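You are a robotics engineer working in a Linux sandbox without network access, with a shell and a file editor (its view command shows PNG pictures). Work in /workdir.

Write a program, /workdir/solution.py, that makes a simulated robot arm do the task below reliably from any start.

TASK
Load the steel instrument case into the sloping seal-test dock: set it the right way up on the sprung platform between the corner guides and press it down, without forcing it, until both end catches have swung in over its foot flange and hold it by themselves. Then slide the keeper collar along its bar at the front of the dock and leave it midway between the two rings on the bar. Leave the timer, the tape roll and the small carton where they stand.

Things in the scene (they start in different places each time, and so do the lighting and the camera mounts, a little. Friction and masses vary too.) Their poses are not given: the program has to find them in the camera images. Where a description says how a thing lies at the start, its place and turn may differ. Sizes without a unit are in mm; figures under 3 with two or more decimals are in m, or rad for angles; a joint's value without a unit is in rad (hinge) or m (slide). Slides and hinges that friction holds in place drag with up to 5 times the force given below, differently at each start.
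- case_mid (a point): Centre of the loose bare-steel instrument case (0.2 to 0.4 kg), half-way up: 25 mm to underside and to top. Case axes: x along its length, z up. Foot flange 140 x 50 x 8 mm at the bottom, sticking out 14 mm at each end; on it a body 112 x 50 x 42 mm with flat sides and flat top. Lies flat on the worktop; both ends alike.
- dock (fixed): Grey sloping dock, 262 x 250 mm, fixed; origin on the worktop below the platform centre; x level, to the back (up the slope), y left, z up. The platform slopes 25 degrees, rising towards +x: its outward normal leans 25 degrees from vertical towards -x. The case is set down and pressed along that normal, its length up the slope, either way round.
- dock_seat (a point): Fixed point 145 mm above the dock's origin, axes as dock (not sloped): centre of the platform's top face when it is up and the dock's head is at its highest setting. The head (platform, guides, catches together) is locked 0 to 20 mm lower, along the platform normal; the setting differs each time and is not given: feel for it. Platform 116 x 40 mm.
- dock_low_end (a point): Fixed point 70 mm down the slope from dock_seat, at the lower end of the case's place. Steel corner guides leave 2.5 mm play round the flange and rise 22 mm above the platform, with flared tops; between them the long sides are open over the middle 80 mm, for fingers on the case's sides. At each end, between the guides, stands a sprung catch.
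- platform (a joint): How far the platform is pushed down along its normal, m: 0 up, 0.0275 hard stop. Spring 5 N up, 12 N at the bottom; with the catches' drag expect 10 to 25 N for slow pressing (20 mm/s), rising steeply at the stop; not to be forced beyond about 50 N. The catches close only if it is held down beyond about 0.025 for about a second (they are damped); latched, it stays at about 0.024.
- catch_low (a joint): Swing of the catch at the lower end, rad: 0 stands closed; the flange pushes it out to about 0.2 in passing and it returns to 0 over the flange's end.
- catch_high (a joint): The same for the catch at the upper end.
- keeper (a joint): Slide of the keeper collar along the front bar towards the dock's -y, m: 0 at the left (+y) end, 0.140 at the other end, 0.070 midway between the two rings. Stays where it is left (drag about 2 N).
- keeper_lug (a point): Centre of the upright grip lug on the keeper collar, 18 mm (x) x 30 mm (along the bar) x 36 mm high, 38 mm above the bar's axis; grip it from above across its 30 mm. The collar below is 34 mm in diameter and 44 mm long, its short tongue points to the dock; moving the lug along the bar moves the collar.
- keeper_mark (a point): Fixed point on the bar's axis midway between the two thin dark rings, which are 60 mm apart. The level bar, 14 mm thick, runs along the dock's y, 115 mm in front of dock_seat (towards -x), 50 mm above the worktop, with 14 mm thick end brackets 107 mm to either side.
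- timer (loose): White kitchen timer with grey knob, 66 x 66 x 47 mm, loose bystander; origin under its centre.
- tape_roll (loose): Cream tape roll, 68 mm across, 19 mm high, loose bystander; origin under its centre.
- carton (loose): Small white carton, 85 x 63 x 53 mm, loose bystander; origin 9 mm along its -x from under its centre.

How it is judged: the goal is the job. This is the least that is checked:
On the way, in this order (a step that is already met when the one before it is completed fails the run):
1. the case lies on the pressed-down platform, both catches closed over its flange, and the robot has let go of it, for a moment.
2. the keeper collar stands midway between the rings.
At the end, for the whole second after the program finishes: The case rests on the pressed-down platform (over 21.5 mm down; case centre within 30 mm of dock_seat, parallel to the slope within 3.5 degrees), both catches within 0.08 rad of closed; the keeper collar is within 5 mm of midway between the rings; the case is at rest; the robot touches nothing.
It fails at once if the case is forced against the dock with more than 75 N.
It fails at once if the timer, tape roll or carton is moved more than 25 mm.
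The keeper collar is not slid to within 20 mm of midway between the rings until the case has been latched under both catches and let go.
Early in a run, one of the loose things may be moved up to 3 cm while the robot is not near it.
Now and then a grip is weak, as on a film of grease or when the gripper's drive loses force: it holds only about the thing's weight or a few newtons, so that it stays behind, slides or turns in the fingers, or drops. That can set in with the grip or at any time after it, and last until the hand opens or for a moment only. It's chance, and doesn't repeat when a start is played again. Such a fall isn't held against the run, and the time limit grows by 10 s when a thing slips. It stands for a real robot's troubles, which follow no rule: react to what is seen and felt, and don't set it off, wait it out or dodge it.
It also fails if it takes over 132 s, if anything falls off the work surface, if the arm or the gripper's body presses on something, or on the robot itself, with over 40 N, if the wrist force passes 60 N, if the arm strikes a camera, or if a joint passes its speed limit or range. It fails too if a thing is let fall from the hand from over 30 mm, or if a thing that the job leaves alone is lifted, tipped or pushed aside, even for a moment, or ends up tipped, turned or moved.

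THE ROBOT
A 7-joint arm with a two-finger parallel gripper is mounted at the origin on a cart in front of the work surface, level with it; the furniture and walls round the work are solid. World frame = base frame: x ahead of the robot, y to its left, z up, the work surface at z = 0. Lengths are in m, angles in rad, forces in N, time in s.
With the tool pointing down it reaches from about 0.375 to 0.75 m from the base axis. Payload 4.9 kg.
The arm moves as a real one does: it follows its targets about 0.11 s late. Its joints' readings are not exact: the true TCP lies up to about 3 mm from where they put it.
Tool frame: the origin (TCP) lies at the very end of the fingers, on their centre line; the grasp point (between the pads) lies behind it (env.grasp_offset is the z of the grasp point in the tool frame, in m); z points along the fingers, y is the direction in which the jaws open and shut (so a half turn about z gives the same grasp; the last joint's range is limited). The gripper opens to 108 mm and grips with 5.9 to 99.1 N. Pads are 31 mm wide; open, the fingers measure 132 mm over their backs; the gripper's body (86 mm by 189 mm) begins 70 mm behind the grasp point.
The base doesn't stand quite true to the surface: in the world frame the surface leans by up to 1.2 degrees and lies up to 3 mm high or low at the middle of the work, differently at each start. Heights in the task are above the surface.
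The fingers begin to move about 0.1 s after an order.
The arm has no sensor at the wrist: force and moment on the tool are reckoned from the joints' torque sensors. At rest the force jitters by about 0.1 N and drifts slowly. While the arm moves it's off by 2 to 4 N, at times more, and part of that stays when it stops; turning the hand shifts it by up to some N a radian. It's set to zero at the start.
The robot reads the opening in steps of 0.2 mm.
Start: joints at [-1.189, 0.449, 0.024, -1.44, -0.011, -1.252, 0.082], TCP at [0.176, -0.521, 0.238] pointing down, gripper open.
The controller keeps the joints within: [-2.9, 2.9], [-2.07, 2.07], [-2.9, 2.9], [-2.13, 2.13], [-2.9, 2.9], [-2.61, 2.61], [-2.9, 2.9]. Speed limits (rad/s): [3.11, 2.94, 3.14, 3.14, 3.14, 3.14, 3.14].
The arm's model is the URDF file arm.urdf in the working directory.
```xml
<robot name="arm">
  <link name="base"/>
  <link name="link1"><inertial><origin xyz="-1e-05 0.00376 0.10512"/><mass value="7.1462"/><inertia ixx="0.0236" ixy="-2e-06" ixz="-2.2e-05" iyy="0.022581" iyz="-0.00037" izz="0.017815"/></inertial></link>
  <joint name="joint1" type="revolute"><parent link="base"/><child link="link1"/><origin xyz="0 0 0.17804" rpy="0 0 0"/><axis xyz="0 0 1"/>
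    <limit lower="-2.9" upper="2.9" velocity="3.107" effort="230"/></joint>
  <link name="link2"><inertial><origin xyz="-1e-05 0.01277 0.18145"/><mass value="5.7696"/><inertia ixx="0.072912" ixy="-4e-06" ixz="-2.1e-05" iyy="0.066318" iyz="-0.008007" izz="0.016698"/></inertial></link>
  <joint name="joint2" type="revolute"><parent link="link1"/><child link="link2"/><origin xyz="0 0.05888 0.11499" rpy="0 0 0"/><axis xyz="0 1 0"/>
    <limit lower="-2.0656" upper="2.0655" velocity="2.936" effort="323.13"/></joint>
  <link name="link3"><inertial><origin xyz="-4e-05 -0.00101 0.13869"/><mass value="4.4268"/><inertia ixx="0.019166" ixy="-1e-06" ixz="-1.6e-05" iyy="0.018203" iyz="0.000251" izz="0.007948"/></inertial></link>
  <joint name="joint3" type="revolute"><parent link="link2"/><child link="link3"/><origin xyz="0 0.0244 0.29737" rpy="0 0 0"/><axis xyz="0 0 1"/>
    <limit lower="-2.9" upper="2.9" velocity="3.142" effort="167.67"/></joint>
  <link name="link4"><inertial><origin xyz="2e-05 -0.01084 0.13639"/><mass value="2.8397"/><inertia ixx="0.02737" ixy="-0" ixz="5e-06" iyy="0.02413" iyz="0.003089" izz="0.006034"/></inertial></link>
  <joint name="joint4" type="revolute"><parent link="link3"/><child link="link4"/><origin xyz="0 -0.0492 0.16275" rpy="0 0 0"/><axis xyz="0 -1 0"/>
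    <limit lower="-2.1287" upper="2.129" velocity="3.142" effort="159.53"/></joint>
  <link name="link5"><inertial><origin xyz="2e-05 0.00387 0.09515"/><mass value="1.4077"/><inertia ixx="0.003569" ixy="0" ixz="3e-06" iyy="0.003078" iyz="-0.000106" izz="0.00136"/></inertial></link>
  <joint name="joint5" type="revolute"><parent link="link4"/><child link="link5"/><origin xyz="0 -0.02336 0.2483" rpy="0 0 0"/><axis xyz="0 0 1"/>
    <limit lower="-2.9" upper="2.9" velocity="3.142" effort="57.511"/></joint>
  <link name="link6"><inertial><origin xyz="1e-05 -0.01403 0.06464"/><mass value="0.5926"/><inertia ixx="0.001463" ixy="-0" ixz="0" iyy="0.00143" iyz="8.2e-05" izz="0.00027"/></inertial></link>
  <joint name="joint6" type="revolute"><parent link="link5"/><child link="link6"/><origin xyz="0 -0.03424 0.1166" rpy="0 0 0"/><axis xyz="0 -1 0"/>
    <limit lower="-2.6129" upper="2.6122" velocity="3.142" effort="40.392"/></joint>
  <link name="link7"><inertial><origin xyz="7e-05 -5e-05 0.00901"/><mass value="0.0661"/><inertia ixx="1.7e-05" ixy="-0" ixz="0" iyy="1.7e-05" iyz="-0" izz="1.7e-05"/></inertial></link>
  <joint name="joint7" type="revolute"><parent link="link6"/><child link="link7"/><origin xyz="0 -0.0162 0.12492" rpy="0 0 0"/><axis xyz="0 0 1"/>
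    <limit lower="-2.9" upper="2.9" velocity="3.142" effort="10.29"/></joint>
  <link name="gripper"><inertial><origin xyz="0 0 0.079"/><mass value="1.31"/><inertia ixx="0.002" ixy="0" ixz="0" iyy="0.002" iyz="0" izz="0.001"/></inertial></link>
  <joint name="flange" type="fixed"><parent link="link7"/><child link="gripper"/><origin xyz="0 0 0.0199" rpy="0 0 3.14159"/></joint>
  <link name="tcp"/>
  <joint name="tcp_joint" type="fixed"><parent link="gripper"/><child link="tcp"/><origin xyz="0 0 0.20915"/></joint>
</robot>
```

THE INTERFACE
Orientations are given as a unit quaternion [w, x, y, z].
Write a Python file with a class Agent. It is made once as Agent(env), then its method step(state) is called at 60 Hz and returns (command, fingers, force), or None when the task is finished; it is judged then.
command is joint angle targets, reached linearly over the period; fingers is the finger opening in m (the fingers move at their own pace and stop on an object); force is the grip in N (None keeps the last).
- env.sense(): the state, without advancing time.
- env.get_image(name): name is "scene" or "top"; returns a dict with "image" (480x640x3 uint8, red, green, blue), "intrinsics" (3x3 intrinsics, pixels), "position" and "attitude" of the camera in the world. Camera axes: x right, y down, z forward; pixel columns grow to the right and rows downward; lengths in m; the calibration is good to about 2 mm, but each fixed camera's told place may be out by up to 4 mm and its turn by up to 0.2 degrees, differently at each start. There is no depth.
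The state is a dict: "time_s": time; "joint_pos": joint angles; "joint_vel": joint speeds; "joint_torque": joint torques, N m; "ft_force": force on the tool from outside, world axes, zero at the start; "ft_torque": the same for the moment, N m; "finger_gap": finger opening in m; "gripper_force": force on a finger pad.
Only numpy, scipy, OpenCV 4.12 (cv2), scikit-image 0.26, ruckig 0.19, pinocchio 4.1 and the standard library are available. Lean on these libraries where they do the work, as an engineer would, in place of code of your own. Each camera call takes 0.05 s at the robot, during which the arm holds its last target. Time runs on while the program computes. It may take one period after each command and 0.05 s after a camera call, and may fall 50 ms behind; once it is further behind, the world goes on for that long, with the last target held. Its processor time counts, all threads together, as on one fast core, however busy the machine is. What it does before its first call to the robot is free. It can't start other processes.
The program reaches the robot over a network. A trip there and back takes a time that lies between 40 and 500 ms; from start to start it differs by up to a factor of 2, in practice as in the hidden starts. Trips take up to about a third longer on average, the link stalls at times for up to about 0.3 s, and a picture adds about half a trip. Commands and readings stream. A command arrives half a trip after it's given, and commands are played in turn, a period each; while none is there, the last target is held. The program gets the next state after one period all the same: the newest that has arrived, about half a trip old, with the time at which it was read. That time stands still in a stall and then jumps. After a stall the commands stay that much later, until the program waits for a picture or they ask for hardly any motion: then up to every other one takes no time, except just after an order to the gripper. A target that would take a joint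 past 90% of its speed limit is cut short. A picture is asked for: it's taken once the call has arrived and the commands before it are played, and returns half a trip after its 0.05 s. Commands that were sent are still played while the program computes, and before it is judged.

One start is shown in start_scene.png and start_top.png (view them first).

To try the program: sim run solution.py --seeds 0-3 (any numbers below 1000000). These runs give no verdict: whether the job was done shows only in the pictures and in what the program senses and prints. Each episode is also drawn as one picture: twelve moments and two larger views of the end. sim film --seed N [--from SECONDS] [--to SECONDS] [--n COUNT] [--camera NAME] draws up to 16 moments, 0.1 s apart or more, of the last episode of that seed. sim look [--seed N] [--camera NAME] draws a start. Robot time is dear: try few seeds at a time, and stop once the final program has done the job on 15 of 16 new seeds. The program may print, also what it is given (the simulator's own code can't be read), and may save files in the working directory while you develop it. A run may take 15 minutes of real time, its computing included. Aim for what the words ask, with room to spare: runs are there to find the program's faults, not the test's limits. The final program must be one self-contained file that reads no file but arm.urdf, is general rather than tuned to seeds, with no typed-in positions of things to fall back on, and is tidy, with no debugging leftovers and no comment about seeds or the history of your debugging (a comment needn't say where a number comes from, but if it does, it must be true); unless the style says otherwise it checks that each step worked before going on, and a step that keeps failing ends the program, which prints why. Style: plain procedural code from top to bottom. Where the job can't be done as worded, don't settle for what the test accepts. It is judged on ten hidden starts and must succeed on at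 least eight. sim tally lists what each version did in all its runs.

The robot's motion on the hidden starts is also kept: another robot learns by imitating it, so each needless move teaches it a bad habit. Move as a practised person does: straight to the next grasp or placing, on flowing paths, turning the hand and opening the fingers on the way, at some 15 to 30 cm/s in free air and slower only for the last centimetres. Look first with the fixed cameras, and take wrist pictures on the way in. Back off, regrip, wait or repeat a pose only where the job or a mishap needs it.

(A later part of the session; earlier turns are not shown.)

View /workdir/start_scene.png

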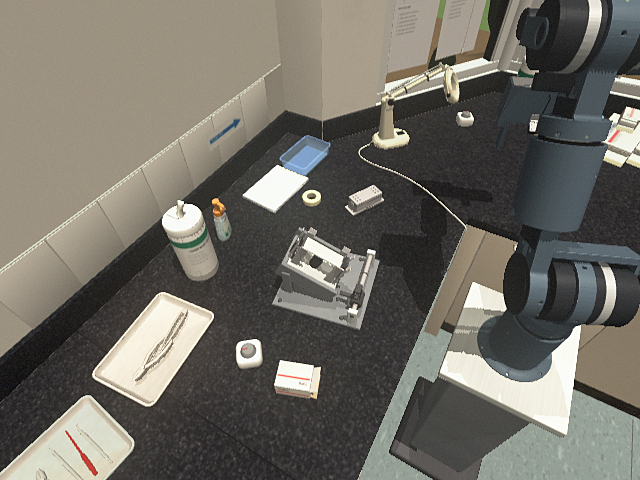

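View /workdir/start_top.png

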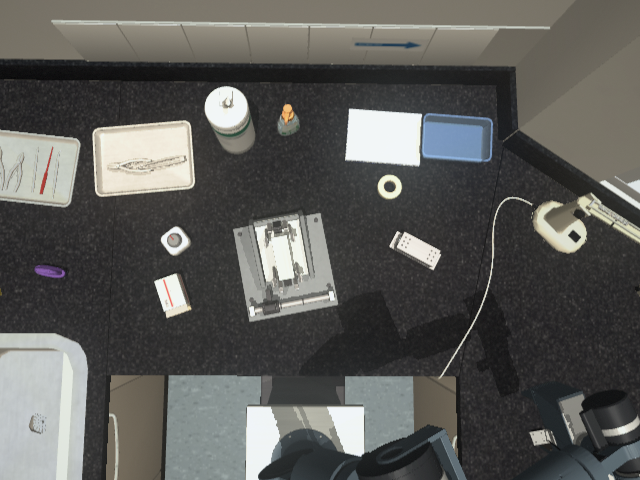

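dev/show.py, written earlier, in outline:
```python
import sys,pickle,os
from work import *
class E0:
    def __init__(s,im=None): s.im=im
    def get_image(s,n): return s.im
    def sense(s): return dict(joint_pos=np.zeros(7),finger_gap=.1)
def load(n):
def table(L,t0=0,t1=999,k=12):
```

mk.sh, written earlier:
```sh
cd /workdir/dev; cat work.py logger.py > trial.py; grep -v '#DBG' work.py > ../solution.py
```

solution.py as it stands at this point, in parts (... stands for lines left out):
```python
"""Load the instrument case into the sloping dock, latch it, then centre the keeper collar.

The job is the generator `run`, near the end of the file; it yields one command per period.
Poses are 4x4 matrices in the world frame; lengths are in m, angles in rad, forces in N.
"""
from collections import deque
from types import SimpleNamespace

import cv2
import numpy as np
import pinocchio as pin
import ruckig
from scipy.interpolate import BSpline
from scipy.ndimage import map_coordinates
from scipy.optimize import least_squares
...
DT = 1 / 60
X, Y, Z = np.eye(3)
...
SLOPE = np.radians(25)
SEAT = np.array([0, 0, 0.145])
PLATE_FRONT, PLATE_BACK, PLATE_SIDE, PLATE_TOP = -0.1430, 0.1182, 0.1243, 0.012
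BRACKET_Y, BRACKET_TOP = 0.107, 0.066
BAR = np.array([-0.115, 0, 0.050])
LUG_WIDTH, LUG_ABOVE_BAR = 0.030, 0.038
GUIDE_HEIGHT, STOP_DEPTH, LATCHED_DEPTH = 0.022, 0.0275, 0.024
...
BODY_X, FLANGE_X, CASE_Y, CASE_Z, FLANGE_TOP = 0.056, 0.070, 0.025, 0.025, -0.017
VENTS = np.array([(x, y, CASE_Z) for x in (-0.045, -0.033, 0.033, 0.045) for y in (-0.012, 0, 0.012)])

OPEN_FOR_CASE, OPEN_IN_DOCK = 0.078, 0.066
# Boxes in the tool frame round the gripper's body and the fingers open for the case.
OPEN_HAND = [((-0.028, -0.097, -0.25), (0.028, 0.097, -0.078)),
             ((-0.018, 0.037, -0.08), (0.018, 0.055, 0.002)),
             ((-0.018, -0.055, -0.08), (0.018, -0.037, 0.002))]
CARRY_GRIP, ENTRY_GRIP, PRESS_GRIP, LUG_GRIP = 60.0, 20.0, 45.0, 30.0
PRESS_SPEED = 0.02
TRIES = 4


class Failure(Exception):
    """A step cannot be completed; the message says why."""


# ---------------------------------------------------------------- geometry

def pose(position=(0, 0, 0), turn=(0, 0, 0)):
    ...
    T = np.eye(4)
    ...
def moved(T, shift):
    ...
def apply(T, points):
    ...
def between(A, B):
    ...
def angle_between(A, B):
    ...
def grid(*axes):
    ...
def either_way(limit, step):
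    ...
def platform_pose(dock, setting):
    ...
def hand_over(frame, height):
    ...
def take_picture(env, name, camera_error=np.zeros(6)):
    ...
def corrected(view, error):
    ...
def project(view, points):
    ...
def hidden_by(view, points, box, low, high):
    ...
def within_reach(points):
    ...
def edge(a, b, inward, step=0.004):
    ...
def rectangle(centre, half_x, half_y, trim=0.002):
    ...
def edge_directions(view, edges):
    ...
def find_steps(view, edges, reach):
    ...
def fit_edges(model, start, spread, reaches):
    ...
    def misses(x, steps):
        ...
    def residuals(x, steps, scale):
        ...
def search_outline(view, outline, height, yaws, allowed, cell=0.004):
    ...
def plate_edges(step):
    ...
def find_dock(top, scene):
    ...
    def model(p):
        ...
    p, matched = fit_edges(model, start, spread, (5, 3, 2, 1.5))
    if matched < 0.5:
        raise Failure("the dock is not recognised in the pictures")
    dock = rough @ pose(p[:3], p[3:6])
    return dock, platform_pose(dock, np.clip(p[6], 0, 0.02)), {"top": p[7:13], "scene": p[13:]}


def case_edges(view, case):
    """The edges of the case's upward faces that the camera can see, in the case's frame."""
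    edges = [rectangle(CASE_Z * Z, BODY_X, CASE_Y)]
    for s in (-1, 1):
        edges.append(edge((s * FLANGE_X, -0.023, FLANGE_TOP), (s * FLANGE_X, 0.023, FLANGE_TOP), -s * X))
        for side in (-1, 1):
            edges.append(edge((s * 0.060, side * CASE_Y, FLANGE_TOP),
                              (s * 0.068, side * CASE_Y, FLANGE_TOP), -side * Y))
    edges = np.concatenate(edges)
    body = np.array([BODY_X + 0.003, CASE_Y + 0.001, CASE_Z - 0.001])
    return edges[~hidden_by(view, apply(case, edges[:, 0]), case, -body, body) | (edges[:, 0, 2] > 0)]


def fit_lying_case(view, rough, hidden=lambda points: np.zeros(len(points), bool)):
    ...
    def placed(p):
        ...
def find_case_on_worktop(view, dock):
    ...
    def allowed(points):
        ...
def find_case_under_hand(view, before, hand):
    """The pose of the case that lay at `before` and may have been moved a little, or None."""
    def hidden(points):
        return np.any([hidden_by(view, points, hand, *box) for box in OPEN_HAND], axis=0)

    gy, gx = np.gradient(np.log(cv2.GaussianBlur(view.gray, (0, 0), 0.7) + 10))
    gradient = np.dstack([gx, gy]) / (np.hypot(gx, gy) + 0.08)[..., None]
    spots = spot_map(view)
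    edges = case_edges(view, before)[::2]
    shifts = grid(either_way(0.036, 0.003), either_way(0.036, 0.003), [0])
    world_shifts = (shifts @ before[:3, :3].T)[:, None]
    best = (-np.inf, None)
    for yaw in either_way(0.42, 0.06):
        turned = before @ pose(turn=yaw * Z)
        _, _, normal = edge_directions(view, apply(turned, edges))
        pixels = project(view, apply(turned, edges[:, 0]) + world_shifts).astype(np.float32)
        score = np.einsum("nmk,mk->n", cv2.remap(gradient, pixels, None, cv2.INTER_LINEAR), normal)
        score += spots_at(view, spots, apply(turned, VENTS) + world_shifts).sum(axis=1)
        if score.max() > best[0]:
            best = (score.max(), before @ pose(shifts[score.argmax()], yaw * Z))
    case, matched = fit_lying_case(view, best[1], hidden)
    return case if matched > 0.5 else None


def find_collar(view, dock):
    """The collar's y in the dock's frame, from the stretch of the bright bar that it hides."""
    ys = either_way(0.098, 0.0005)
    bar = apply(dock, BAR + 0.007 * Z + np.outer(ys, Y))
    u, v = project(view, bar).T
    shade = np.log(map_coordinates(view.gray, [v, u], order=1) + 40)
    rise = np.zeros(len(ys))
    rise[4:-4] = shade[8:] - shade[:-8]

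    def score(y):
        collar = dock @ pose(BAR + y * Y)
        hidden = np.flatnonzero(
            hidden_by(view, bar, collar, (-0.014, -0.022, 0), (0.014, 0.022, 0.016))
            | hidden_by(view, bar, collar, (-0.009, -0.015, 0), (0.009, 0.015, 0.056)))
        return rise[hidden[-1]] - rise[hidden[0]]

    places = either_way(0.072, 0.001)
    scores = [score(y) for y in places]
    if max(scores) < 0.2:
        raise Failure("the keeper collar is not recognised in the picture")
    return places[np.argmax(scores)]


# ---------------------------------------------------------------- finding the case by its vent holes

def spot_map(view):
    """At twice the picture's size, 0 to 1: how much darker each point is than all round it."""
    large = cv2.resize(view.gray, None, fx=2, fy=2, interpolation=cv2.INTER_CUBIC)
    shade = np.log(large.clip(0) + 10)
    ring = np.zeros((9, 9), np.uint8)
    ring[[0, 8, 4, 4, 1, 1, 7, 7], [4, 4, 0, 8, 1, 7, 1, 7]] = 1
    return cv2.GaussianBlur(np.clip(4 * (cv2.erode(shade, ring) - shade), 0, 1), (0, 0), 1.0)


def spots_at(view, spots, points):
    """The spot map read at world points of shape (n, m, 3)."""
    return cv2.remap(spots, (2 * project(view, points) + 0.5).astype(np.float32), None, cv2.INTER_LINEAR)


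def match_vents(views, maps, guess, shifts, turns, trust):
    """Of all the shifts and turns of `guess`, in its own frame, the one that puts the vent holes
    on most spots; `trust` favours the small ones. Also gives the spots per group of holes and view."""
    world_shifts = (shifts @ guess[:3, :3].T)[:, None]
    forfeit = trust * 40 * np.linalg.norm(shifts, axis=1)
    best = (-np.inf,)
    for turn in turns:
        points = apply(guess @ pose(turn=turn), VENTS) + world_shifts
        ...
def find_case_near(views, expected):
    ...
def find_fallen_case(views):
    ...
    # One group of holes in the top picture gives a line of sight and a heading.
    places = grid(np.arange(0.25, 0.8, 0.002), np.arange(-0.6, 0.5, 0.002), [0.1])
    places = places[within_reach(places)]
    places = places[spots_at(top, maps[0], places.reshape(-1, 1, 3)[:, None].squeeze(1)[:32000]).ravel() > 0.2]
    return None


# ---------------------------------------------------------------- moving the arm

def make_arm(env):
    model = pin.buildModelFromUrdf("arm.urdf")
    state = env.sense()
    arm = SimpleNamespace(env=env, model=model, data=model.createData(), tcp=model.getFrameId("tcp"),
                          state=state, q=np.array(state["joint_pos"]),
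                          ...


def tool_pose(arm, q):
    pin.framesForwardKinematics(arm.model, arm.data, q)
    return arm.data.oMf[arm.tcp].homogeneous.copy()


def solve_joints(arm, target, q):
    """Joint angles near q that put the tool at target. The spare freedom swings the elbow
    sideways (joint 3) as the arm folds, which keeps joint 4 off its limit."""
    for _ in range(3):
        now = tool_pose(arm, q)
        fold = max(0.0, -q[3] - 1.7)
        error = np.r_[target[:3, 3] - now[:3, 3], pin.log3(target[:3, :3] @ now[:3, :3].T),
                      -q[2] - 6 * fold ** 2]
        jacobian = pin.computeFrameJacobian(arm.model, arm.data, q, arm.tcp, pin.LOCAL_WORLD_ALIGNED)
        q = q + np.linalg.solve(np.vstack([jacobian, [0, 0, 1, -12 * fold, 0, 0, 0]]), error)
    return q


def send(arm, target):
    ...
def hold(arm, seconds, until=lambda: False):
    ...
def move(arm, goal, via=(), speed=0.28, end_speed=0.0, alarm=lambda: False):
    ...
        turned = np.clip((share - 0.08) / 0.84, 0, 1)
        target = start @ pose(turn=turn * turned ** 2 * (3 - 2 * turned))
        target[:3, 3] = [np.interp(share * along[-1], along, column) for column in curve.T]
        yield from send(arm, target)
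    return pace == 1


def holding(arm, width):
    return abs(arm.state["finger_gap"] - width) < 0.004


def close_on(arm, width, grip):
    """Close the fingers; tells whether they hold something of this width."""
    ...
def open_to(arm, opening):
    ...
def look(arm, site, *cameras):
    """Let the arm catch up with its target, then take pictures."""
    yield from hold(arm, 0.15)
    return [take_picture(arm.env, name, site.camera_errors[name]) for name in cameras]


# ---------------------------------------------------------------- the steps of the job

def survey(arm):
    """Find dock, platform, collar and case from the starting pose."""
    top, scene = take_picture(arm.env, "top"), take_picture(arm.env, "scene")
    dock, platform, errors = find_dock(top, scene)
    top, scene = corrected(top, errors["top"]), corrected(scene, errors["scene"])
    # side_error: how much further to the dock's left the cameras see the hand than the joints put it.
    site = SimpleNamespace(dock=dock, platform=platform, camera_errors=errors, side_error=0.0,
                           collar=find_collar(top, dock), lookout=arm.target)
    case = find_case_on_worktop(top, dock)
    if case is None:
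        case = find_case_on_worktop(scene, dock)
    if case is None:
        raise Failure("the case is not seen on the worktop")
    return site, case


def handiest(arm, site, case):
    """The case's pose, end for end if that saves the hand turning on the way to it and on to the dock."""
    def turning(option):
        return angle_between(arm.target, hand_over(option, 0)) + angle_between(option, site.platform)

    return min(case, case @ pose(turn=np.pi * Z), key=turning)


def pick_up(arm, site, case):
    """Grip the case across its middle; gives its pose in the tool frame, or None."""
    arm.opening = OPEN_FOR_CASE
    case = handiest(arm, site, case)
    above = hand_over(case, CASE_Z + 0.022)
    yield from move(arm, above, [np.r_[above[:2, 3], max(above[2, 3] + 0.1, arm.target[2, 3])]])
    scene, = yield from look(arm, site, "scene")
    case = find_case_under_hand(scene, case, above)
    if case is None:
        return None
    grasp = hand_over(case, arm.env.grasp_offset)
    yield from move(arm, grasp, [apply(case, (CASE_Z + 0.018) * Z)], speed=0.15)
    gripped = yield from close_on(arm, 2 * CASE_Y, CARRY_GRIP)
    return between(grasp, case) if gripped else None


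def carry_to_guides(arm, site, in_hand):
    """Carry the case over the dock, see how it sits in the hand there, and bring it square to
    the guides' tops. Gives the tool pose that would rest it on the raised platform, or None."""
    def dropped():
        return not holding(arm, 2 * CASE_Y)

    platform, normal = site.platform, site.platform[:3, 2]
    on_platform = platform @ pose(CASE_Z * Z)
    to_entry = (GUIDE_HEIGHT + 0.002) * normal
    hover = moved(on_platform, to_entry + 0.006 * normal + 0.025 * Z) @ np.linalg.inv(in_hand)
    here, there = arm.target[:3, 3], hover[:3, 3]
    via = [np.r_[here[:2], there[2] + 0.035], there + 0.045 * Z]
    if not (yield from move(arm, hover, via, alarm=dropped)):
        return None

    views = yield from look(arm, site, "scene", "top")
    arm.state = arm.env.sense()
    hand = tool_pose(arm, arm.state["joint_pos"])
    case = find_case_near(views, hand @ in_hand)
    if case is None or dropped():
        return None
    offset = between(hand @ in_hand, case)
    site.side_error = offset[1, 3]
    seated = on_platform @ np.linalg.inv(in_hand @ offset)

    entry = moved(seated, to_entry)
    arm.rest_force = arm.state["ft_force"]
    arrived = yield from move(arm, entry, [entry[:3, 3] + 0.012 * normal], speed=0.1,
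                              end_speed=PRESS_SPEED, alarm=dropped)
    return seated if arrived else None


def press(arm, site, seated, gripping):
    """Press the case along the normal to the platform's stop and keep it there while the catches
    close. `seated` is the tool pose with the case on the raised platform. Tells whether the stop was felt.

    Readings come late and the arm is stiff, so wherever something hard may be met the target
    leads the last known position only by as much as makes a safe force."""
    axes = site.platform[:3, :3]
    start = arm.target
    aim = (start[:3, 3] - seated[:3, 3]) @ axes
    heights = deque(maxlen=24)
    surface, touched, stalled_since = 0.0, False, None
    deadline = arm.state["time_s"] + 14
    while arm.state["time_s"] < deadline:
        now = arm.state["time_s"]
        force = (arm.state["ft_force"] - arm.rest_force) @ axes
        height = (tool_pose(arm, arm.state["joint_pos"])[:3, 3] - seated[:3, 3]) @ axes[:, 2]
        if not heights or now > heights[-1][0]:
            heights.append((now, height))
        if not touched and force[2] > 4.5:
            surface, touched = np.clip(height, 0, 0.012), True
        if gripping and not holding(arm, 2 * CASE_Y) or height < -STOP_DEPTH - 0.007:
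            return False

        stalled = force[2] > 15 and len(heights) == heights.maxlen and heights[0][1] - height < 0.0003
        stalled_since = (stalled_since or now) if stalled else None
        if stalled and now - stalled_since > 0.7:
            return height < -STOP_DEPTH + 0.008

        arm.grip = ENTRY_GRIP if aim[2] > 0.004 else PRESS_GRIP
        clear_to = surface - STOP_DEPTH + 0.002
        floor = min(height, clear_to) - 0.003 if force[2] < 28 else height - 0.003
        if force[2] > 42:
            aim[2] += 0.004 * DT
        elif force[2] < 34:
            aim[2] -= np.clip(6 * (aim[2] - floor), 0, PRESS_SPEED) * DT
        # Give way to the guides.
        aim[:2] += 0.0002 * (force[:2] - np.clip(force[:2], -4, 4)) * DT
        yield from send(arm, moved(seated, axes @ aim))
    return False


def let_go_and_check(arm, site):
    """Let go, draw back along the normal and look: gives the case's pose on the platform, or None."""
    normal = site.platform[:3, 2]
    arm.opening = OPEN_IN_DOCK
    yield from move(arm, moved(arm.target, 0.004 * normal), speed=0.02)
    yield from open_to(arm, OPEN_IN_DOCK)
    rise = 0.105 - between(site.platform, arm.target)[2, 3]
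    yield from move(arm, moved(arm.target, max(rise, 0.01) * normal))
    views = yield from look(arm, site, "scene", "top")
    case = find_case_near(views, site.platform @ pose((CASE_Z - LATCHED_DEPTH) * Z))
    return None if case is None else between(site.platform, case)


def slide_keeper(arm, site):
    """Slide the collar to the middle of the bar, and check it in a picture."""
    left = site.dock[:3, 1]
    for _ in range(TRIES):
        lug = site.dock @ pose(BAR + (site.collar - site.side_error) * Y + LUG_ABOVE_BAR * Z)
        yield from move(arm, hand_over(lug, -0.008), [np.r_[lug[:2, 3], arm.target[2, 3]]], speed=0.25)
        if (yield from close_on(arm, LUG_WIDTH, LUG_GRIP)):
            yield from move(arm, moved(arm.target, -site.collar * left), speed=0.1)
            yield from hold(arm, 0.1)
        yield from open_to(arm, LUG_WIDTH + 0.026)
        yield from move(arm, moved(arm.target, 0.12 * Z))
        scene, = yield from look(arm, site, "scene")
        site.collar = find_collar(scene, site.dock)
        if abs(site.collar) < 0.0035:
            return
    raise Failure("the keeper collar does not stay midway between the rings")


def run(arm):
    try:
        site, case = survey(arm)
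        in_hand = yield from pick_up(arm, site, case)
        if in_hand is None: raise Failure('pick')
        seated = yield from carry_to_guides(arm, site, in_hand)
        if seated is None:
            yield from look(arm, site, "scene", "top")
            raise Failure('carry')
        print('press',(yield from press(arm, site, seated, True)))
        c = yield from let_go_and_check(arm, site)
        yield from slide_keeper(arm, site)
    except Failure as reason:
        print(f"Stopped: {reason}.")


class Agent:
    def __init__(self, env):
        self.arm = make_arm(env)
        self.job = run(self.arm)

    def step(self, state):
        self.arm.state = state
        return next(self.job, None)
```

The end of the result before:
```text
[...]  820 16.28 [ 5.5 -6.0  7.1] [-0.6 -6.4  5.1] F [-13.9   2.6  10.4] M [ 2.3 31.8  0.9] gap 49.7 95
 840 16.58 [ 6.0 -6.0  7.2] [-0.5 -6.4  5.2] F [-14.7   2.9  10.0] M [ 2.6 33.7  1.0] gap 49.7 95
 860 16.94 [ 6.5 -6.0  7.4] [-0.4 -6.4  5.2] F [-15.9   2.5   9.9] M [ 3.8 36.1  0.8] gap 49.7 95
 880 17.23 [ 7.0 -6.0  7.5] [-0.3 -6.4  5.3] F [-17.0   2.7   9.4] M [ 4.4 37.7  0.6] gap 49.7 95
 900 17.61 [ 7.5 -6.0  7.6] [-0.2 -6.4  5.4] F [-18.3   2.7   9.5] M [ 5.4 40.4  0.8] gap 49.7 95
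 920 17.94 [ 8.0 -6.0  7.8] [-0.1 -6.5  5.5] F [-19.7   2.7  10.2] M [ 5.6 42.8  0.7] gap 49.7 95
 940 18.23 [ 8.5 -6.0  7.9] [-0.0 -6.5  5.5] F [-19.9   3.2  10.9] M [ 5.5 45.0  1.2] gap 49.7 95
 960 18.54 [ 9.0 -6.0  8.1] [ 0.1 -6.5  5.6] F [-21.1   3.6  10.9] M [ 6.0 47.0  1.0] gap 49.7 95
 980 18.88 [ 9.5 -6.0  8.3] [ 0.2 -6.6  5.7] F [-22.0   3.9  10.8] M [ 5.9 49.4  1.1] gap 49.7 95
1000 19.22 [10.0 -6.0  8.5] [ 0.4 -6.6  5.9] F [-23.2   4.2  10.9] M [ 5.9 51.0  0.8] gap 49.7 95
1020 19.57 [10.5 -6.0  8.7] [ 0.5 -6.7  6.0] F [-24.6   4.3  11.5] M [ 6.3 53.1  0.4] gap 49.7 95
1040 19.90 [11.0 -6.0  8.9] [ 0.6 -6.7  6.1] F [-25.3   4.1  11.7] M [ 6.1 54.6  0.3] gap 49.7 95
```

```bash
cd /workdir; python3 dev/show.py 01becf 11 15.5 8;  python3 dev/show.py 4396b6 13 19 20; python3 - <<'E'
import sys; sys.path.insert(0,'/workdir/dev')
from show import *
np.set_printoptions(precision=4)
for n in '8e1d2d f024a6 01becf 072a9e 6960d0 4396b6 578aa0 a1b2ed 186321 feeedb'.split():
    L=load(n); I=L['info']; print(n,apply(I['plat'],np.array([.07,0,-.003])),np.degrees(pin.log3(I['dock'][:3,:3])))
E
```

```text
 512 11.08 [ 1.0 -6.0  8.7] [ 0.9 -6.1 17.8] F [-0.8  0.4 -0.8] M [-1.7  8.5  0.4] gap 50.0 20
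 520 11.18 [ 1.0 -6.0  7.1] [ 0.9 -6.1 15.8] F [-1.3  0.5 -0.7] M [-1.8  8.3  0.1] gap 50.0 20
 528 11.35 [ 1.0 -6.0  5.5] [ 1.0 -6.0 12.5] F [-1.4  0.1 -0.7] M [-1.6  8.2 -0.1] gap 50.0 20
 536 11.51 [ 1.0 -6.0  3.9] [ 1.0 -6.0  9.9] F [-2.6 -0.4  4.9] M [-0.7  8.7  0.1] gap 50.0 20
 544 11.57 [ 1.0 -6.0  2.3] [ 1.1 -6.0  9.2] F [-4.1  0.6  6.4] M [-0.5  9.4 -0.6] gap 50.0 20
 552 11.78 [ 1.0 -6.0  0.7] [ 0.4 -6.1  7.0] F [-6.0  0.8 13.0] M [-0.1 18.8  1.1] gap 50.0 20
 560 11.91 [ 1.0 -6.0 -0.9] [-0.3 -6.2  5.4] F [-9.2  0.9 16.3] M [ 0.1 24.7  0.9] gap 50.0 20
 568 11.97 [ 1.0 -6.0 -2.5] [-0.6 -6.2  4.7] F [-10.4   1.1  17.5] M [ 0.3 27.6  1.0] gap 50.0 20
 576 12.18 [ 1.0 -6.0 -4.1] [-1.4 -6.4  2.3] F [-14.2   1.9  23.7] M [ 1.2 34.2  0.5] gap 50.0 20
 584 12.31 [ 1.0 -6.0 -5.7] [-1.5 -6.4  0.9] F [-14.1   1.3  26.4] M [ 0.6 35.4  1.3] gap 50.0 20
 592 12.43 [ 1.0 -6.0 -7.3] [-1.6 -6.4 -0.6] F [-14.8   0.8  28.3] M [ 0.8 35.3  1.4] gap 50.0 20
 600 12.57 [ 1.0 -6.0 -8.9] [-1.8 -6.5 -2.3] F [-14.7   1.3  25.7] M [ 0.5 34.1  1.2] gap 50.0 20
 608 12.62 [  1.0  -6.0 -10.5] [-1.8 -6.5 -3.0] F [-14.9   1.1  26.6] M [ 0.5 33.8  1.1] gap 50.0 20
 616 12.81 [  1.0  -6.0 -12.1] [-2.0 -6.5 -5.2] F [-15.0   1.0  27.4] M [ 0.7 34.6  1.6] gap 50.0 20
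 624 12.97 [  1.0  -6.0 -13.7] [-2.1 -6.5 -7.1] F [-15.1   1.5  28.4] M [ 0.6 35.8  1.4] gap 50.0 20
 632 13.10 [  1.0  -6.0 -14.6] [-2.3 -6.6 -8.7] F [-15.0   1.2  28.2] M [ 1.1 36.6  1.9] gap 50.0 20
 640 13.22 [  1.0  -6.0 -14.9] [ -2.3  -6.6 -10.1] F [-16.2   1.2  29.2] M [ 0.9 37.1  1.3] gap 50.0 20
 648 13.33 [  1.0  -6.0 -15.0] [ -2.2  -6.6 -11.2] F [-16.0   1.1  37.4] M [ 0.9 40.1  1.8] gap 50.0 20
 656 13.51 [  1.0  -6.0 -15.0] [ -0.9  -6.6 -12.9] F [-13.7   0.0  38.0] M [-2.6 31.8  1.5] gap 50.0 20
 664 13.62 [  1.0  -6.0 -15.0] [ -0.5  -6.6 -13.5] F [-12.5   0.5  37.4] M [-2.3 30.5  2.3] gap 50.0 20
 672 13.78 [  1.0  -6.0 -15.0] [ -0.4  -6.6 -13.6] F [-12.2   0.7  37.2] M [-2.2 30.8  2.4] gap 50.0 20
 680 13.91 [  1.0  -6.0 -15.0] [ -0.4  -6.6 -13.6] F [-12.3   0.5  37.2] M [-2.0 30.9  2.5] gap 50.0 20
 688 13.96 [  1.0  -6.0 -13.4] [ -0.4  -6.6 -13.6] F [-12.2   0.7  37.2] M [-2.2 30.8  2.4] gap 50.0 20
 696 14.18 [  1.0  -6.0 -11.1] [ -0.4  -6.6 -13.6] F [-12.3   0.6  37.2] M [-2.2 30.9  2.6] gap 50.0 20
 704 14.27 [  1.0  -6.0 -11.0] [ -0.4  -6.6 -13.6] F [-12.3   0.6  37.2] M [-2.2 30.9  2.5] gap 50.0 20
 712 14.40 [  1.0  -6.0 -11.0] [  2.0  -5.4 -13.9] F [-0.7 -0.1  1.4] M [-1.1  5.2 -0.5] gap 58.1 0
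 720 14.57 [ 1.0 -6.0 -8.8] [  1.4  -5.8 -12.3] F [-0.5  1.3  0.6] M [-0.9  5.4 -0.4] gap 65.8 0
 728 14.70 [ 1.0 -6.0  3.3] [  1.7  -5.7 -11.2] F [-0.0  0.4 -0.9] M [ 0.6  5.3 -0.0] gap 66.0 0
 736 14.81 [ 1.0 -6.0 27.4] [  1.3  -5.9 -11.1] F [-0.8  0.7 -0.9] M [ 0.2  5.2 -0.6] gap 66.0 0
 744 14.97 [ 1.0 -6.0 57.6] [ 0.6 -6.1 -9.7] F [-0.1  1.2 -1.2] M [-0.2  5.4 -0.1] gap 66.0 0
 752 15.11 [ 1.0 -6.0 84.5] [ 0.0 -6.4 -0.0] F [-1.2 -0.2 -2.1] M [ 0.7  5.0 -0.7] gap 66.0 0
 760 15.24 [  1.0  -6.0 100.4] [ 0.5 -6.3 22.3] F [-0.1  0.9 -2.7] M [ 1.2  5.2 -0.0] gap 66.0 0
 768 15.37 [  1.0  -6.0 104.9] [ 1.1 -6.2 50.3] F [ 0.7  0.8 -1.6] M [1.1 5.4 0.4] gap 66.0 0
 776 15.50 [  1.0  -6.0 105.0] [ 1.2 -6.7 79.2] F [-1.2  0.7 -0.9] M [ 1.2  4.9 -0.9] gap 66.0 0
 560 13.29 [-1.5 -2.5  3.2] [-1.2 -2.4 11.1] F [-1.1 -2.7  3.9] M [-7.3  9.3  4.1] gap 50.0 20
 580 13.64 [-1.5 -2.5 -0.8] [-1.4 -2.3  6.7] F [-0.7 -1.8  4.2] M [-4.5  8.8  3.7] gap 50.0 20
 600 13.97 [-1.5 -2.5 -4.8] [-1.5 -2.3  2.7] F [-1.1 -1.4  6.3] M [-1.2 11.2  3.7] gap 50.0 20
 620 14.29 [-1.5 -2.5 -8.8] [-1.5 -2.3 -1.1] F [-1.6 -0.7  5.9] M [-1.9 10.4  3.5] gap 50.0 20
 640 14.63 [ -1.5  -2.5 -12.3] [-1.5 -2.3 -5.1] F [-2.4 -0.6  8.2] M [-1.2 13.6  4.7] gap 50.0 20
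 660 14.97 [ -1.5  -2.5 -13.0] [-1.5 -2.3 -9.0] F [-2.3 -1.1 10.3] M [ 0.3 15.7  4.9] gap 50.0 20
 680 15.25 [ -1.5  -2.5 -13.6] [ -1.5  -2.3 -12.2] F [-2.6 -0.6  8.8] M [ 0.7 15.4  5.9] gap 50.0 20
 700 15.56 [ -1.5  -2.5 -14.3] [ -1.5  -2.3 -13.0] F [-2.3 -0.7  8.3] M [-1.6 13.3  5.3] gap 50.0 20
 720 15.97 [ -1.5  -2.5 -15.0] [ -1.5  -2.3 -13.7] F [-2.4 -0.7  8.4] M [-0.4 14.4  5.2] gap 50.0 20
 740 16.29 [ -1.5  -2.5 -15.6] [ -1.5  -2.3 -14.5] F [-2.3 -0.7  8.1] M [-2.2 13.0  5.0] gap 50.0 20
 760 16.62 [ -1.5  -2.5 -16.3] [ -1.5  -2.3 -15.0] F [-1.7 -0.5  8.1] M [-1.8 10.4  3.5] gap 50.0 20
 780 16.98 [ -1.5  -2.5 -17.0] [ -1.5  -2.3 -15.8] F [-1.8 -1.2  9.7] M [-1.2 12.7  4.5] gap 50.0 20
 800 17.31 [ -1.5  -2.5 -17.6] [ -1.5  -2.3 -16.5] F [-2.1 -0.7  9.5] M [-0.4 13.6  4.9] gap 50.0 20
 820 17.58 [ -1.5  -2.5 -18.3] [ -1.5  -2.3 -17.1] F [-1.7 -0.5  5.9] M [-1.8 11.8  5.5] gap 50.0 20
 840 17.93 [ -1.5  -2.5 -19.0] [ -1.5  -2.3 -17.7] F [-2.0 -0.5  8.3] M [-2.6 12.0  5.3] gap 50.0 20
 860 18.28 [ -1.5  -2.5 -19.6] [ -1.5  -2.3 -18.3] F [-2.2 -1.2  8.8] M [-3.9 12.6  6.2] gap 50.0 20
 880 18.62 [ -1.5  -2.5 -20.0] [ -1.5  -2.3 -19.1] F [-1.7 -0.7  9.0] M [-1.7 11.7  5.3] gap 50.0 20
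 900 18.91 [ -1.5  -2.5 -20.0] [ -1.5  -2.2 -19.6] F [-1.3 -0.7  9.5] M [-1.3 10.8  4.4] gap 50.0 20
8e1d2d [0.7037 0.1007 0.1696] [ 0.6380  0.3652 -8.4726]
f024a6 [0.6998 0.0248 0.1647] [-0.0406  1.0826  9.9256]
01becf [0.6682 0.0509 0.1714] [ 0.8085  0.1749 -6.8573]
072a9e [0.6547 0.1390 0.1688] [-0.6461 -0.8972 25.8174]
6960d0 [0.6695 0.0759 0.1621] [-0.5962  1.1364 -4.4562]
4396b6 [0.6038 0.1213 0.1706] [  0.8280   0.3087 -22.0434]
578aa0 [0.6286 0.0425 0.1681] [-0.2846  1.0588 -0.2257]
a1b2ed [0.7170 0.0819 0.1576] [  0.8493  -0.2794 -19.5260]
186321 [0.6903 0.1420 0.1611] [-0.3444  0.4777 -1.9823]
feeedb [0.6368 0.0340 0.1573] [ 0.0931  1.0412 10.2801]
```

```bash
cd /workdir/dev; python3 - <<'E'
s=open('work.py').read()
# constants
a=s.index('CARRY_GRIP, ENTRY'); b=s.index('class Failure')
s=s[:a]+'''# The light grip lets the case slide and turn in the fingers before it can be forced.
CARRY_GRIP, LIGHT_GRIP, FIRM_GRIP = 60.0, 15.0, 30.0
PRESS_SPEED = 0.02
# Readings come late and the arm is stiff (about 20 N/mm along the fingers), so where something
# hard may be met the target runs at most this far ahead of the last known position.
SAFE_LEAD = 0.0013
COLLAR_LAG = 0.0015  # how far the collar trails the target as the arm yields to its drag
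TRIES = 4


'''+s[b:]
s=s.replace("from collections import deque\n","")

# ---- vents section, moved before its users
a=s.index('# ---------------------------------------------------------------- finding the case by its vent'); b=s.index('# ---------------------------------------------------------------- moving the arm')
s=s[:a]+s[b:]
a=s.index('def case_edges'); b=s.index('def find_collar'); c=s.index('# ---------------------------------------------------------------- moving the arm')
collar=s[b:c]
case='''# ---------------------------------------------------------------- finding the case

def spot_map(view):
    """At twice the picture's size, 0 to 1: how much darker each point is than all round it.
    The case's vent holes stand out in it, in light or shadow."""
    large = cv2.resize(view.gray, None, fx=2, fy=2, interpolation=cv2.INTER_CUBIC)
    shade = np.log(large.clip(0) + 10)
    ring = np.zeros((9, 9), np.uint8)
    ring[[0, 8, 4, 4, 1, 1, 7, 7], [4, 4, 0, 8, 1, 7, 1, 7]] = 1
    return cv2.GaussianBlur(np.clip(4 * (cv2.erode(shade, ring) - shade), 0, 1), (0, 0), 1.0)


def spots_at(view, spots, points):
    """The spot map read at world points of shape (n, m, 3)."""
    return cv2.remap(spots, (2 * project(view, points) + 0.5).astype(np.float32), None, cv2.INTER_LINEAR)


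'''+s[a:b]+'''def match_vents(views, maps, frame, holes, shifts, turns, doubt=lambda shifts, turn: 0):
    """Of all the shifts and turns of `frame`, the pair that puts its `holes` on most spots, less
    doubt(shifts, turn). Also tells whether that is enough, in every view, to believe it."""
    world_shifts = (shifts @ frame[:3, :3].T)[:, None]
    best = (-np.inf,)
    for turn in turns:
        points = apply(frame @ pose(turn=turn), holes) + world_shifts
        seen = np.array([spots_at(view, spots, points).sum(axis=1) for view, spots in zip(views, maps)])
        score = seen.sum(axis=0) - doubt(shifts, turn)
        i = score.argmax()
        if score[i] > best[0]:
            best = (score[i], shifts[i], turn, seen[:, i])
    _, shift, turn, seen = best
    print('   match',np.round(shift*1e3,1),np.round(np.degrees(turn),1),np.round(seen,1)) #DBG
    return shift, turn, seen.min() > 1.2 and seen.sum() > 4.2


def find_case_near(views, expected):
    """The pose of the case near where it is expected, in the hand or in the dock, or None.
    It may have slid along its length or its height, and turned about its width."""
    def doubt(shifts, turn):
        return 40 * np.linalg.norm(shifts, axis=1) + min(25 * abs(turn[1]), 1.2 + abs(turn[1]))

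    maps = [spot_map(view) for view in views]
    shifts = grid(either_way(0.02, 0.002), either_way(0.01, 0.002), either_way(0.0325, 0.0025))
    turns = np.outer(either_way(0.35, 0.07), Y)
    shift, turn, _ = match_vents(views, maps, expected, VENTS, shifts, turns, doubt)
    shifts = shift + grid(*[either_way(0.003, 0.0005)] * 3)
    turns = turn + np.outer(either_way(0.07, 0.0175), Y)
    shift, turn, sure = match_vents(views, maps, expected, VENTS, shifts, turns, doubt)
    return expected @ pose(shift, turn) if sure else None


def find_fallen_case(top, scene):
    """The pose of the case wherever it leans with its top in sight of both cameras, or None."""
    views = [top, scene]
    maps = [spot_map(view) for view in views]
    group_centre = VENTS[6:].mean(axis=0)
    holes = VENTS - group_centre

    # One group of holes in the top picture gives a line of sight and a heading.
    xs, ys = np.arange(0.2, 0.8, 0.002), np.arange(-0.7, 0.7, 0.002)
    places = grid(xs, ys, [0.11]).reshape(len(xs), len(ys), 3)
    yaws = np.radians(np.arange(0, 180, 10))
    scores = np.array([sum(spots_at(top, maps[0], places + hole) for hole in apply(pose(turn=yaw * Z), holes[6:]))
                       for yaw in yaws]) * within_reach(places)
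    k, i, j = np.unravel_index(scores.argmax(), scores.shape)
    sight = (top.p - places[i, j]) / np.linalg.norm(top.p - places[i, j])

    # Both pictures together give how far along that line it is, and how the case leans.
    frame = pose(places[i, j], yaws[k] * Z)
    shifts = np.outer(np.arange(-0.08, 0.15, 0.002), sight @ frame[:3, :3])
    leans = grid(either_way(0.6, 0.2), either_way(0.72, 0.06), either_way(0.24, 0.04))
    turns = [pin.log3(pin.exp3(end * Z) @ pin.exp3(lean)) for end in (0, np.pi) for lean in leans]
    shift, turn, _ = match_vents(views, maps, frame, holes, shifts, turns)
    frame = frame @ pose(shift, turn)
    turns = grid(either_way(0.15, 0.05), either_way(0.04, 0.02), either_way(0.04, 0.02))
    shift, turn, sure = match_vents(views, maps, frame, holes, grid(*[either_way(0.002, 0.001)] * 3), turns)
    return frame @ pose(shift, turn) @ pose(-group_centre) if sure else None


'''
s=s[:a]+collar+case+s[c:]
s=s.replace('''    print('case',np.round(case[:3,3]*1e3,1),round(matched,2)) #DBG
    return case if matched > 0.6 else None''','''    vents = spots_at(view, spot_map(view), apply(case, VENTS)[None]).sum()
    print('case',np.round(case[:3,3]*1e3,1),round(matched,2),round(vents,1)) #DBG
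    return case if matched > 0.65 and vents > 1.5 else None''')
s=s.replace("return case if matched > 0.5 else None","return case if matched > 0.55 and best[0] > 15 else None")

s=s.replace('''def holding(arm, width):''','''def feel_towards(arm, goal):
    """Creep straight to the goal, or as far as something in the way allows."""
    start, rest_force = arm.target, arm.state["ft_force"]
    way = goal[:3, 3] - start[:3, 3]
    length, aim = np.linalg.norm(way), 0.0
    while aim < length and np.linalg.norm(arm.state["ft_force"] - rest_force) < 12:
        reached = (hand_pose(arm)[:3, 3] - start[:3, 3]) @ way / length
        aim += np.clip(reached + 2 * SAFE_LEAD - aim, 0.001 * DT, PRESS_SPEED * DT)
        yield from send(arm, moved(start, way * aim / length))


def holding(arm, width):''')
s=s.replace('''def solve_joints(''','''def hand_pose(arm):
    """Where the tool was last read to be."""
    return tool_pose(arm, arm.state["joint_pos"])


def solve_joints(''')
s=s.replace('''    return [take_picture(arm.env, name, site.camera_errors[name]) for name in cameras]''','''    views = [take_picture(arm.env, name, site.camera_errors[name]) for name in cameras]
    arm.state = arm.env.sense()
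    return views''')

a=s.index('def survey'); b=s.index('def slide_keeper')
s=s[:a]+'''def survey(arm):
    """Find dock, platform, collar and case from the starting pose."""
    top, scene = take_picture(arm.env, "top"), take_picture(arm.env, "scene")
    dock, platform, errors = find_dock(top, scene)
    top, scene = corrected(top, errors["top"]), corrected(scene, errors["scene"])
    arm.info=dict(dock=dock,plat=platform,err=errors) #DBG
    case = find_case_on_worktop(top, dock)
    if case is None:
        case = find_case_on_worktop(scene, dock)
    if case is None:
        raise Failure("the case is not seen on the worktop")
    # side_error: how much further to the dock's left the cameras see the hand than the joints put it.
    site = SimpleNamespace(dock=dock, platform=platform, camera_errors=errors, side_error=0.0,
                           collar=find_collar(top, dock), lookout=arm.target, resting_place=case)
    return site, case


def on_worktop(site, case):
    local = between(site.dock, case)
    return abs(local[2, 3] - CASE_Z) < 0.002 and local[2, 2] > 0.999


def in_guides(site, case):
    local = between(site.platform, case)
    return (abs(local[0, 3]) < 0.009 and abs(local[1, 3]) < 0.005
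            and local[2, 3] < CASE_Z + 0.008 and abs(local[0, 0]) > 0.98)


def latched(site, case):
    """Whether both ends of the case stay down by themselves."""
    local = between(site.platform, case)
    higher_end = local[2, 3] - CASE_Z + FLANGE_X * abs(local[2, 0])
    return in_guides(site, case) and higher_end < -LATCHED_DEPTH + 0.006


def handiest(arm, site, case):
    """The case's pose, end for end if that saves the hand turning on the way to it and on to the dock."""
    def turning(option):
        return angle_between(arm.target, hand_over(option, 0)) + angle_between(option, site.platform)

    return min(case, case @ pose(turn=np.pi * Z), key=turning)


def travel(arm, site, goal):
    """Come down on the goal from above, passing well over the dock if it is in the way."""
    here, there = arm.target[:3, 3], goal[:3, 3]
    lead_in = there - 0.1 * goal[:3, 2]
    line = apply(np.linalg.inv(site.dock), np.linspace(here, there, 20))
    if np.any(np.all(np.abs(line[:, :2]) < 0.17, axis=1)):
        via = [np.r_[here[:2], 0.31], np.r_[lead_in[:2], 0.31]]
    else:
        via = [np.r_[lead_in[:2], max(lead_in[2], here[2])]]
    yield from move(arm, goal, via)


def pick_up(arm, site, case, first_try):
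    """Grip the case across its middle; gives its pose in the tool frame, or None."""
    arm.opening = OPEN_FOR_CASE
    case = handiest(arm, site, case)
    above = hand_over(case, CASE_Z + 0.022)
    yield from travel(arm, site, above)
    if on_worktop(site, case):
        # It may have been moved since it was seen, so look again with the fingers right over it.
        scene, = yield from look(arm, site, "scene")
        seen = find_case_under_hand(scene, case, above)
        if seen is None and first_try:
            return None
        site.resting_place = case = case if seen is None else seen
        yield from move(arm, hand_over(case, arm.env.grasp_offset),
                        [apply(case, (CASE_Z + 0.018) * Z)], speed=0.15)
    else:
        yield from hold(arm, 0.6)
        yield from feel_towards(arm, hand_over(case, 0))
    gripped = yield from close_on(arm, 2 * CASE_Y, CARRY_GRIP)
    return between(arm.target, case) if gripped else None


def bring_to_guides(arm, site, in_hand):
    """Carry the case over the dock, see how it sits in the hand there, and bring it square to
    the guides' tops. Gives the tool pose that would rest it on the raised platform, or None."""
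    def dropped():
        return not holding(arm, 2 * CASE_Y)

    normal = site.platform[:3, 2]
    on_platform = site.platform @ pose(CASE_Z * Z)
    to_entry = (GUIDE_HEIGHT + 0.002) * normal
    hover = moved(on_platform, to_entry + 0.006 * normal + 0.025 * Z) @ np.linalg.inv(in_hand)
    here, there = arm.target[:3, 3], hover[:3, 3]
    via = [np.r_[here[:2], max(here[2], there[2]) + 0.035], there + 0.045 * Z]
    arm.grip = CARRY_GRIP
    if not (yield from move(arm, hover, via, alarm=dropped)):
        return None

    views = yield from look(arm, site, "scene", "top")
    expected = hand_pose(arm) @ in_hand
    case = find_case_near(views, expected)
    if case is None or dropped() or angle_between(expected, case) > 0.2:
        return None
    offset = between(expected, case)
    if abs(offset[0, 3]) > 0.016 or offset[2, 3] < -0.022:
        return None
    site.side_error = offset[1, 3]
    seated = on_platform @ np.linalg.inv(in_hand @ offset)

    entry = moved(seated, to_entry)
    arm.rest_force, arm.grip = arm.state["ft_force"], LIGHT_GRIP
    arrived = yield from move(arm, entry, [entry[:3, 3] + 0.012 * normal], speed=0.1,
                              end_speed=PRESS_SPEED, alarm=dropped)
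    return seated if arrived else None


def grip_in_guides(arm, site, case):
    """Take hold of the case where it lies between the guides.
    Gives the tool pose that would rest it on the raised platform, or None."""
    arm.opening = OPEN_FOR_CASE
    x, y, z = between(site.platform, case)[:3, 3]
    centre = site.platform @ pose((x, y - site.side_error, z))
    if np.linalg.norm(between(centre, arm.target)[:2, 3]) > 0.025:
        yield from travel(arm, site, hand_over(centre, CASE_Z + 0.03))
    yield from move(arm, hand_over(centre, arm.env.grasp_offset),
                    [apply(centre, (CASE_Z + 0.025) * Z)], speed=0.15)
    gripped = yield from close_on(arm, 2 * CASE_Y, LIGHT_GRIP)
    arm.rest_force = arm.state["ft_force"]
    return moved(arm.target, (CASE_Z - z) * site.platform[:3, 2]) if gripped else None


def press(arm, site, seated):
    """Press the held case along the normal until the platform's stop is felt, and keep it there
    while the catches close. `seated` is the tool pose with the case on the raised platform.
    Gives "done", "slipped", "jammed" (on the guides' tops) or "stuck" (further down)."""
    axes = site.platform[:3, :3]
    aim = (arm.target[:3, 3] - seated[:3, 3]) @ axes
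    surface, resisted = None, False
    lowest, lowest_at, pressing_since = np.inf, None, None
    while True:
        now = arm.state["time_s"]
        force = (arm.state["ft_force"] - arm.rest_force) @ axes
        height = (hand_pose(arm)[:3, 3] - seated[:3, 3]) @ axes[:, 2]
        if height < lowest - 0.0005:
            lowest, lowest_at = height, now
        if surface is None and force[2] > 4.5 and height < 0.008:
            surface = max(height - 0.001, 0.0)
            print('touch',round(height*1e3,1)) #DBG
        stop = (surface or 0.0) - STOP_DEPTH

        if not holding(arm, 2 * CASE_Y) or height < -STOP_DEPTH - 0.005:
            return "slipped"
        if force[2] < 18 or height > stop + 0.003:
            pressing_since = None
        elif pressing_since is None:
            pressing_since = now
        elif now - pressing_since > 0.7:
            print('stop',round(height*1e3,1),np.round(force,1),np.round(aim*1e3,1),resisted) #DBG
            return "done"
        if now - lowest_at > 2.5:
            print('stall',round(height*1e3,1),np.round(force,1),np.round(aim*1e3,1)) #DBG
            return "jammed" if height > 0.004 else "stuck"

        # The way is taken as free to just short of the stop, unless something resists sooner.
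        resisted = resisted or np.linalg.norm(force) > 20
        free_to = height if resisted else min(height, stop + 0.002)
        if height < stop + 0.003:
            arm.grip = FIRM_GRIP
        if force[2] > 38:
            aim[2] += 0.002 * DT
        elif force[2] < 26:
            aim[2] -= np.clip(8 * (aim[2] - free_to + SAFE_LEAD), 0, PRESS_SPEED) * DT
        # Give way sideways to the guides.
        aim[:2] += 0.0002 * (force[:2] - np.clip(force[:2], -5, 5)) * DT
        yield from send(arm, moved(seated, axes @ aim))


def put_back(arm, site):
    """Lower a badly held case to where it was taken from; in a light grip it settles flat."""
    place = hand_over(site.resting_place, arm.env.grasp_offset)
    arm.grip = CARRY_GRIP
    yield from travel(arm, site, moved(place, 0.07 * Z))
    arm.grip = LIGHT_GRIP / 2
    if holding(arm, 2 * CASE_Y):
        yield from move(arm, place, speed=0.04)
        yield from hold(arm, 0.2)


def fetch_and_press(arm, site, case, first_try):
    """One try at loading the case; gives how it went. The case is at rest or out of the hand after it."""
    if in_guides(site, case):
        seated = yield from grip_in_guides(arm, site, case)
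        return "missed" if seated is None else (yield from press(arm, site, seated))

    in_hand = yield from pick_up(arm, site, case, first_try)
    if in_hand is None:
        return "missed"
    for _ in range(2):
        seated = yield from bring_to_guides(arm, site, in_hand)
        if seated is None:
            break
        outcome = yield from press(arm, site, seated)
        if outcome != "jammed":
            return outcome
        yield from move(arm, moved(arm.target, 0.025 * site.platform[:3, 2]), speed=0.1)
    if not holding(arm, 2 * CASE_Y):
        return "dropped"
    yield from put_back(arm, site)
    return "put back"


def let_go(arm, site):
    """Open the hand and draw it back along the fingers, clear of whatever lies under it."""
    over_platform = between(site.platform, arm.target)[:3, 3]
    if np.linalg.norm(over_platform[:2]) < 0.06:
        opening, rise = OPEN_IN_DOCK, 0.105 - over_platform[2]
    else:
        opening, rise = OPEN_FOR_CASE, 0.12 - arm.target[2, 3]
    yield from open_to(arm, opening)
    if rise > 0.005:
        yield from move(arm, moved(arm.target, -rise * arm.target[:3, 2]))


def see_where_case_is(arm, site):
    """Look for the case in the dock, then where it last rested, then everywhere with the arm out of the way."""
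    in_dock = site.platform @ pose((CASE_Z - LATCHED_DEPTH) * Z)
    scene, top = yield from look(arm, site, "scene", "top")
    case = find_case_near([scene, top], in_dock)
    if case is not None and in_guides(site, case):
        return case
    case = find_case_under_hand(scene, site.resting_place, arm.target)
    if case is not None:
        return case

    yield from travel(arm, site, site.lookout)
    scene, top = yield from look(arm, site, "scene", "top")
    case = find_case_near([scene, top], in_dock)
    if case is None or not in_guides(site, case):
        case = find_case_on_worktop(top, site.dock)
    if case is None:
        case = find_fallen_case(top, scene)
    if case is None:
        raise Failure("the case has fallen over or out of reach")
    return case


def load_case(arm, site, case):
    for attempt in range(TRIES):
        outcome = yield from fetch_and_press(arm, site, case, attempt == 0)
        yield from let_go(arm, site)
        case = yield from see_where_case_is(arm, site)
        if outcome == "done":
            if latched(site, case):
                return
            outcome = "not held by both catches"
        print(f"Loading the case, try {attempt + 1}: {outcome}.")
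    raise Failure("the case does not latch in the dock")


'''+s[b:]
a=s.index('def run('); b=s.index('class Agent')
s=s[:a]+'''def run(arm):
    try:
        site, case = survey(arm)
        yield from load_case(arm, site, case)
        yield from slide_keeper(arm, site)
        print("Done: the case is latched and the collar is centred.")
    except Failure as reason:
        print(f"Stopped: {reason}.")


'''+s[b:]
s=s.replace("LUG_WIDTH, LUG_GRIP)","LUG_WIDTH, FIRM_GRIP)")
open('work.py','w').write(s)
E
sh mk.sh; cat > t10.py <<'E'
from show import *
import time
for n in '01becf 072a9e 6960d0 4396b6 578aa0 a1b2ed 186321 feeedb'.split():
    L=load(n);I=L['info']; V=[take_picture(E0(im),nm,I['err'][nm]) for nm,im,s,_ in L['im']]; print(n)
    site=SimpleNamespace(platform=I['plat'])
    t=time.process_time()
    find_case_near(V[3:5],tool_pose(arm,L['im'][4][2]['joint_pos'])@pose(-.0115*Z,np.pi*X))
    c=find_case_near(V[5:7],I['plat']@pose(.001*Z)); print(latched(site,c),in_guides(site,c),time.process_time()-t)
    t=time.process_time(); c=find_fallen_case(V[0],V[1]); d=between(find_case_on_worktop(V[0],I['dock']),c); print(d[:3,3]*1e3,np.degrees(pin.log3(d[:3,:3])),time.process_time()-t); find_case_on_worktop(V[1],I['dock'])
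E
python3 t10.py
```

```text
01becf
   match [-2.0  6.0  2.5] [0.0 0.0 0.0] [3.9 3.3]
   match [-1.0  6.0  3.0] [0.0 0.0 0.0] [4.0 4.0]
   match [-6.0  0.0  7.5] [-0.0 -8.0 -0.0] [4.6 3.6]
   match [-6.0  0.5  8.5] [ 0.0 -7.0  0.0] [4.5 3.9]
False True 0.8499759440000001
   match [  0.6  -8.7 -61.4] [   0.0    0.0 -177.7] [7.0 1.8]
   match [0.0 0.0 0.0] [0.0 0.0 0.0] [7.0 1.8]
case [ 524.6 -179.8   22.6] 0.92 7.0
[-0.5 -0.2  1.0] [  -0.1   -1.3 -179.8] 12.446197386
case [ 524.6 -179.3   22.6] 0.95 1.7
072a9e
   match [ 2.0 -2.0 -2.5] [0.0 0.0 0.0] [3.2 3.7]
   match [ 1.5 -1.5 -1.5] [0.0 0.0 0.0] [3.9 3.8]
   match [0.0 0.0 0.0] [0.0 0.0 0.0] [5.7 3.4]
   match [-1.0 -0.5 -0.5] [0.0 0.0 0.0] [6.0 3.8]
True True 0.28300492199999994
   match [ -1.4   9.9 -65.2] [-0.0  3.4  4.6] [7.5 2.5]
   match [-1.0 -1.0  2.0] [ 2.9 -2.3 -1.1] [7.4 2.7]
case [ 465.1 -203.7   23.7] 0.84 7.9
[-0.7  1.1 -1.1] [ 2.6  0.1 -0.2] 8.964151316999999
case [ 464.7 -202.0   23.7] 1.0 2.5
6960d0
   match [2.0 2.0 2.5] [0.0 0.0 0.0] [3.4 3.6]
   match [2.5 2.0 2.0] [0.0 0.0 0.0] [3.4 3.9]
   match [0.0 0.0 0.0] [0.0 0.0 0.0] [6.9 5.5]
   match [ 0.0  0.0 -0.5] [0.0 0.0 0.0] [7.1 5.4]
True True 0.31329250799999997
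   match [-10.2   0.7 -59.1] [   5.3    0.0 -177.6] [6.3 1.8]
   match [1.0 1.0 2.0] [-2.9 -2.3  1.1] [7.5 2.1]
case [ 529.4 -163.0   29.1] 0.89 7.8
[ 0.3 -0.0 -0.5] [   1.9    2.3 -179.9] 7.352658628000004
case [ 530.1 -161.7   29.1] 1.0 1.9
4396b6
   match [2.0 2.0 0.0] [0.0 0.0 0.0] [3.2 3.2]
   match [1.5 2.5 0.5] [0.0 0.0 0.0] [3.2 4.0]
   match [0.0 0.0 2.5] [0.0 0.0 0.0] [1.4 6.0]
   match [-1.0  0.5 -0.5] [0.0 0.0 0.0] [2.9 6.0]
True True 0.27184485400000113
   match [ -6.9   3.4 -49.4] [ 16.2  -0.0 179.3] [6.5 1.7]
   match [ 0.0  0.0 -1.0] [0.0 1.1 0.0] [6.5 1.8]
case [ 401.8 -178.7   19.7] 0.89 6.6
[-3.0 -0.6  9.1] [ -15.7    0.1 -178.3] 6.852546871999998
case [ 402.9 -178.2   19.7] 1.0 2.1
578aa0
   match [ 6.0  2.0 -2.5] [0.0 0.0 0.0] [4.4 3.8]
   match [ 7.0  2.0 -1.0] [0.0 0.0 0.0] [5.4 3.7]
   match [0.0 0.0 0.0] [0.0 0.0 0.0] [6.8 5.6]
   match [-0.5  0.0 -1.0] [0.0 0.0 0.0] [7.1 5.7]
True True 0.23671309000000207
   match [-13.6   0.0 -58.4] [11.5 34.4 -0.0] [6.8 0.3]
   match [1.0 0.0 0.0] [-8.6 -2.3  0.0] [7.3 0.3]
case [ 591.0 -337.3   29.0] 1.0 7.4
Traceback (most recent call last):
  File "/workdir/dev/t10.py", line 9, in <module>
    t=time.process_time(); c=find_fallen_case(V[0],V[1]); d=between(find_case_on_worktop(V[0],I['dock']),c); print(d[:3,3]*1e3,np.degrees(pin.log3(d[:3,:3])),time.process_time()-t); find_case_on_worktop(V[1],I['dock'])
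                                                            ~~~~~~~^^^^^^^^^^^^^^^^^^^^^^^^^^^^^^^^^^^^^^^^
  File "/workdir/dev/work.py", line 74, in between
    return np.linalg.inv(A) @ B
           ~~~~~~~~~~~~~~~~~^~~
ValueError: matmul: Input operand 1 does not have enough dimensions (has 0, gufunc core with signature (n?,k),(k,m?)->(n?,m?) requires 1)
```

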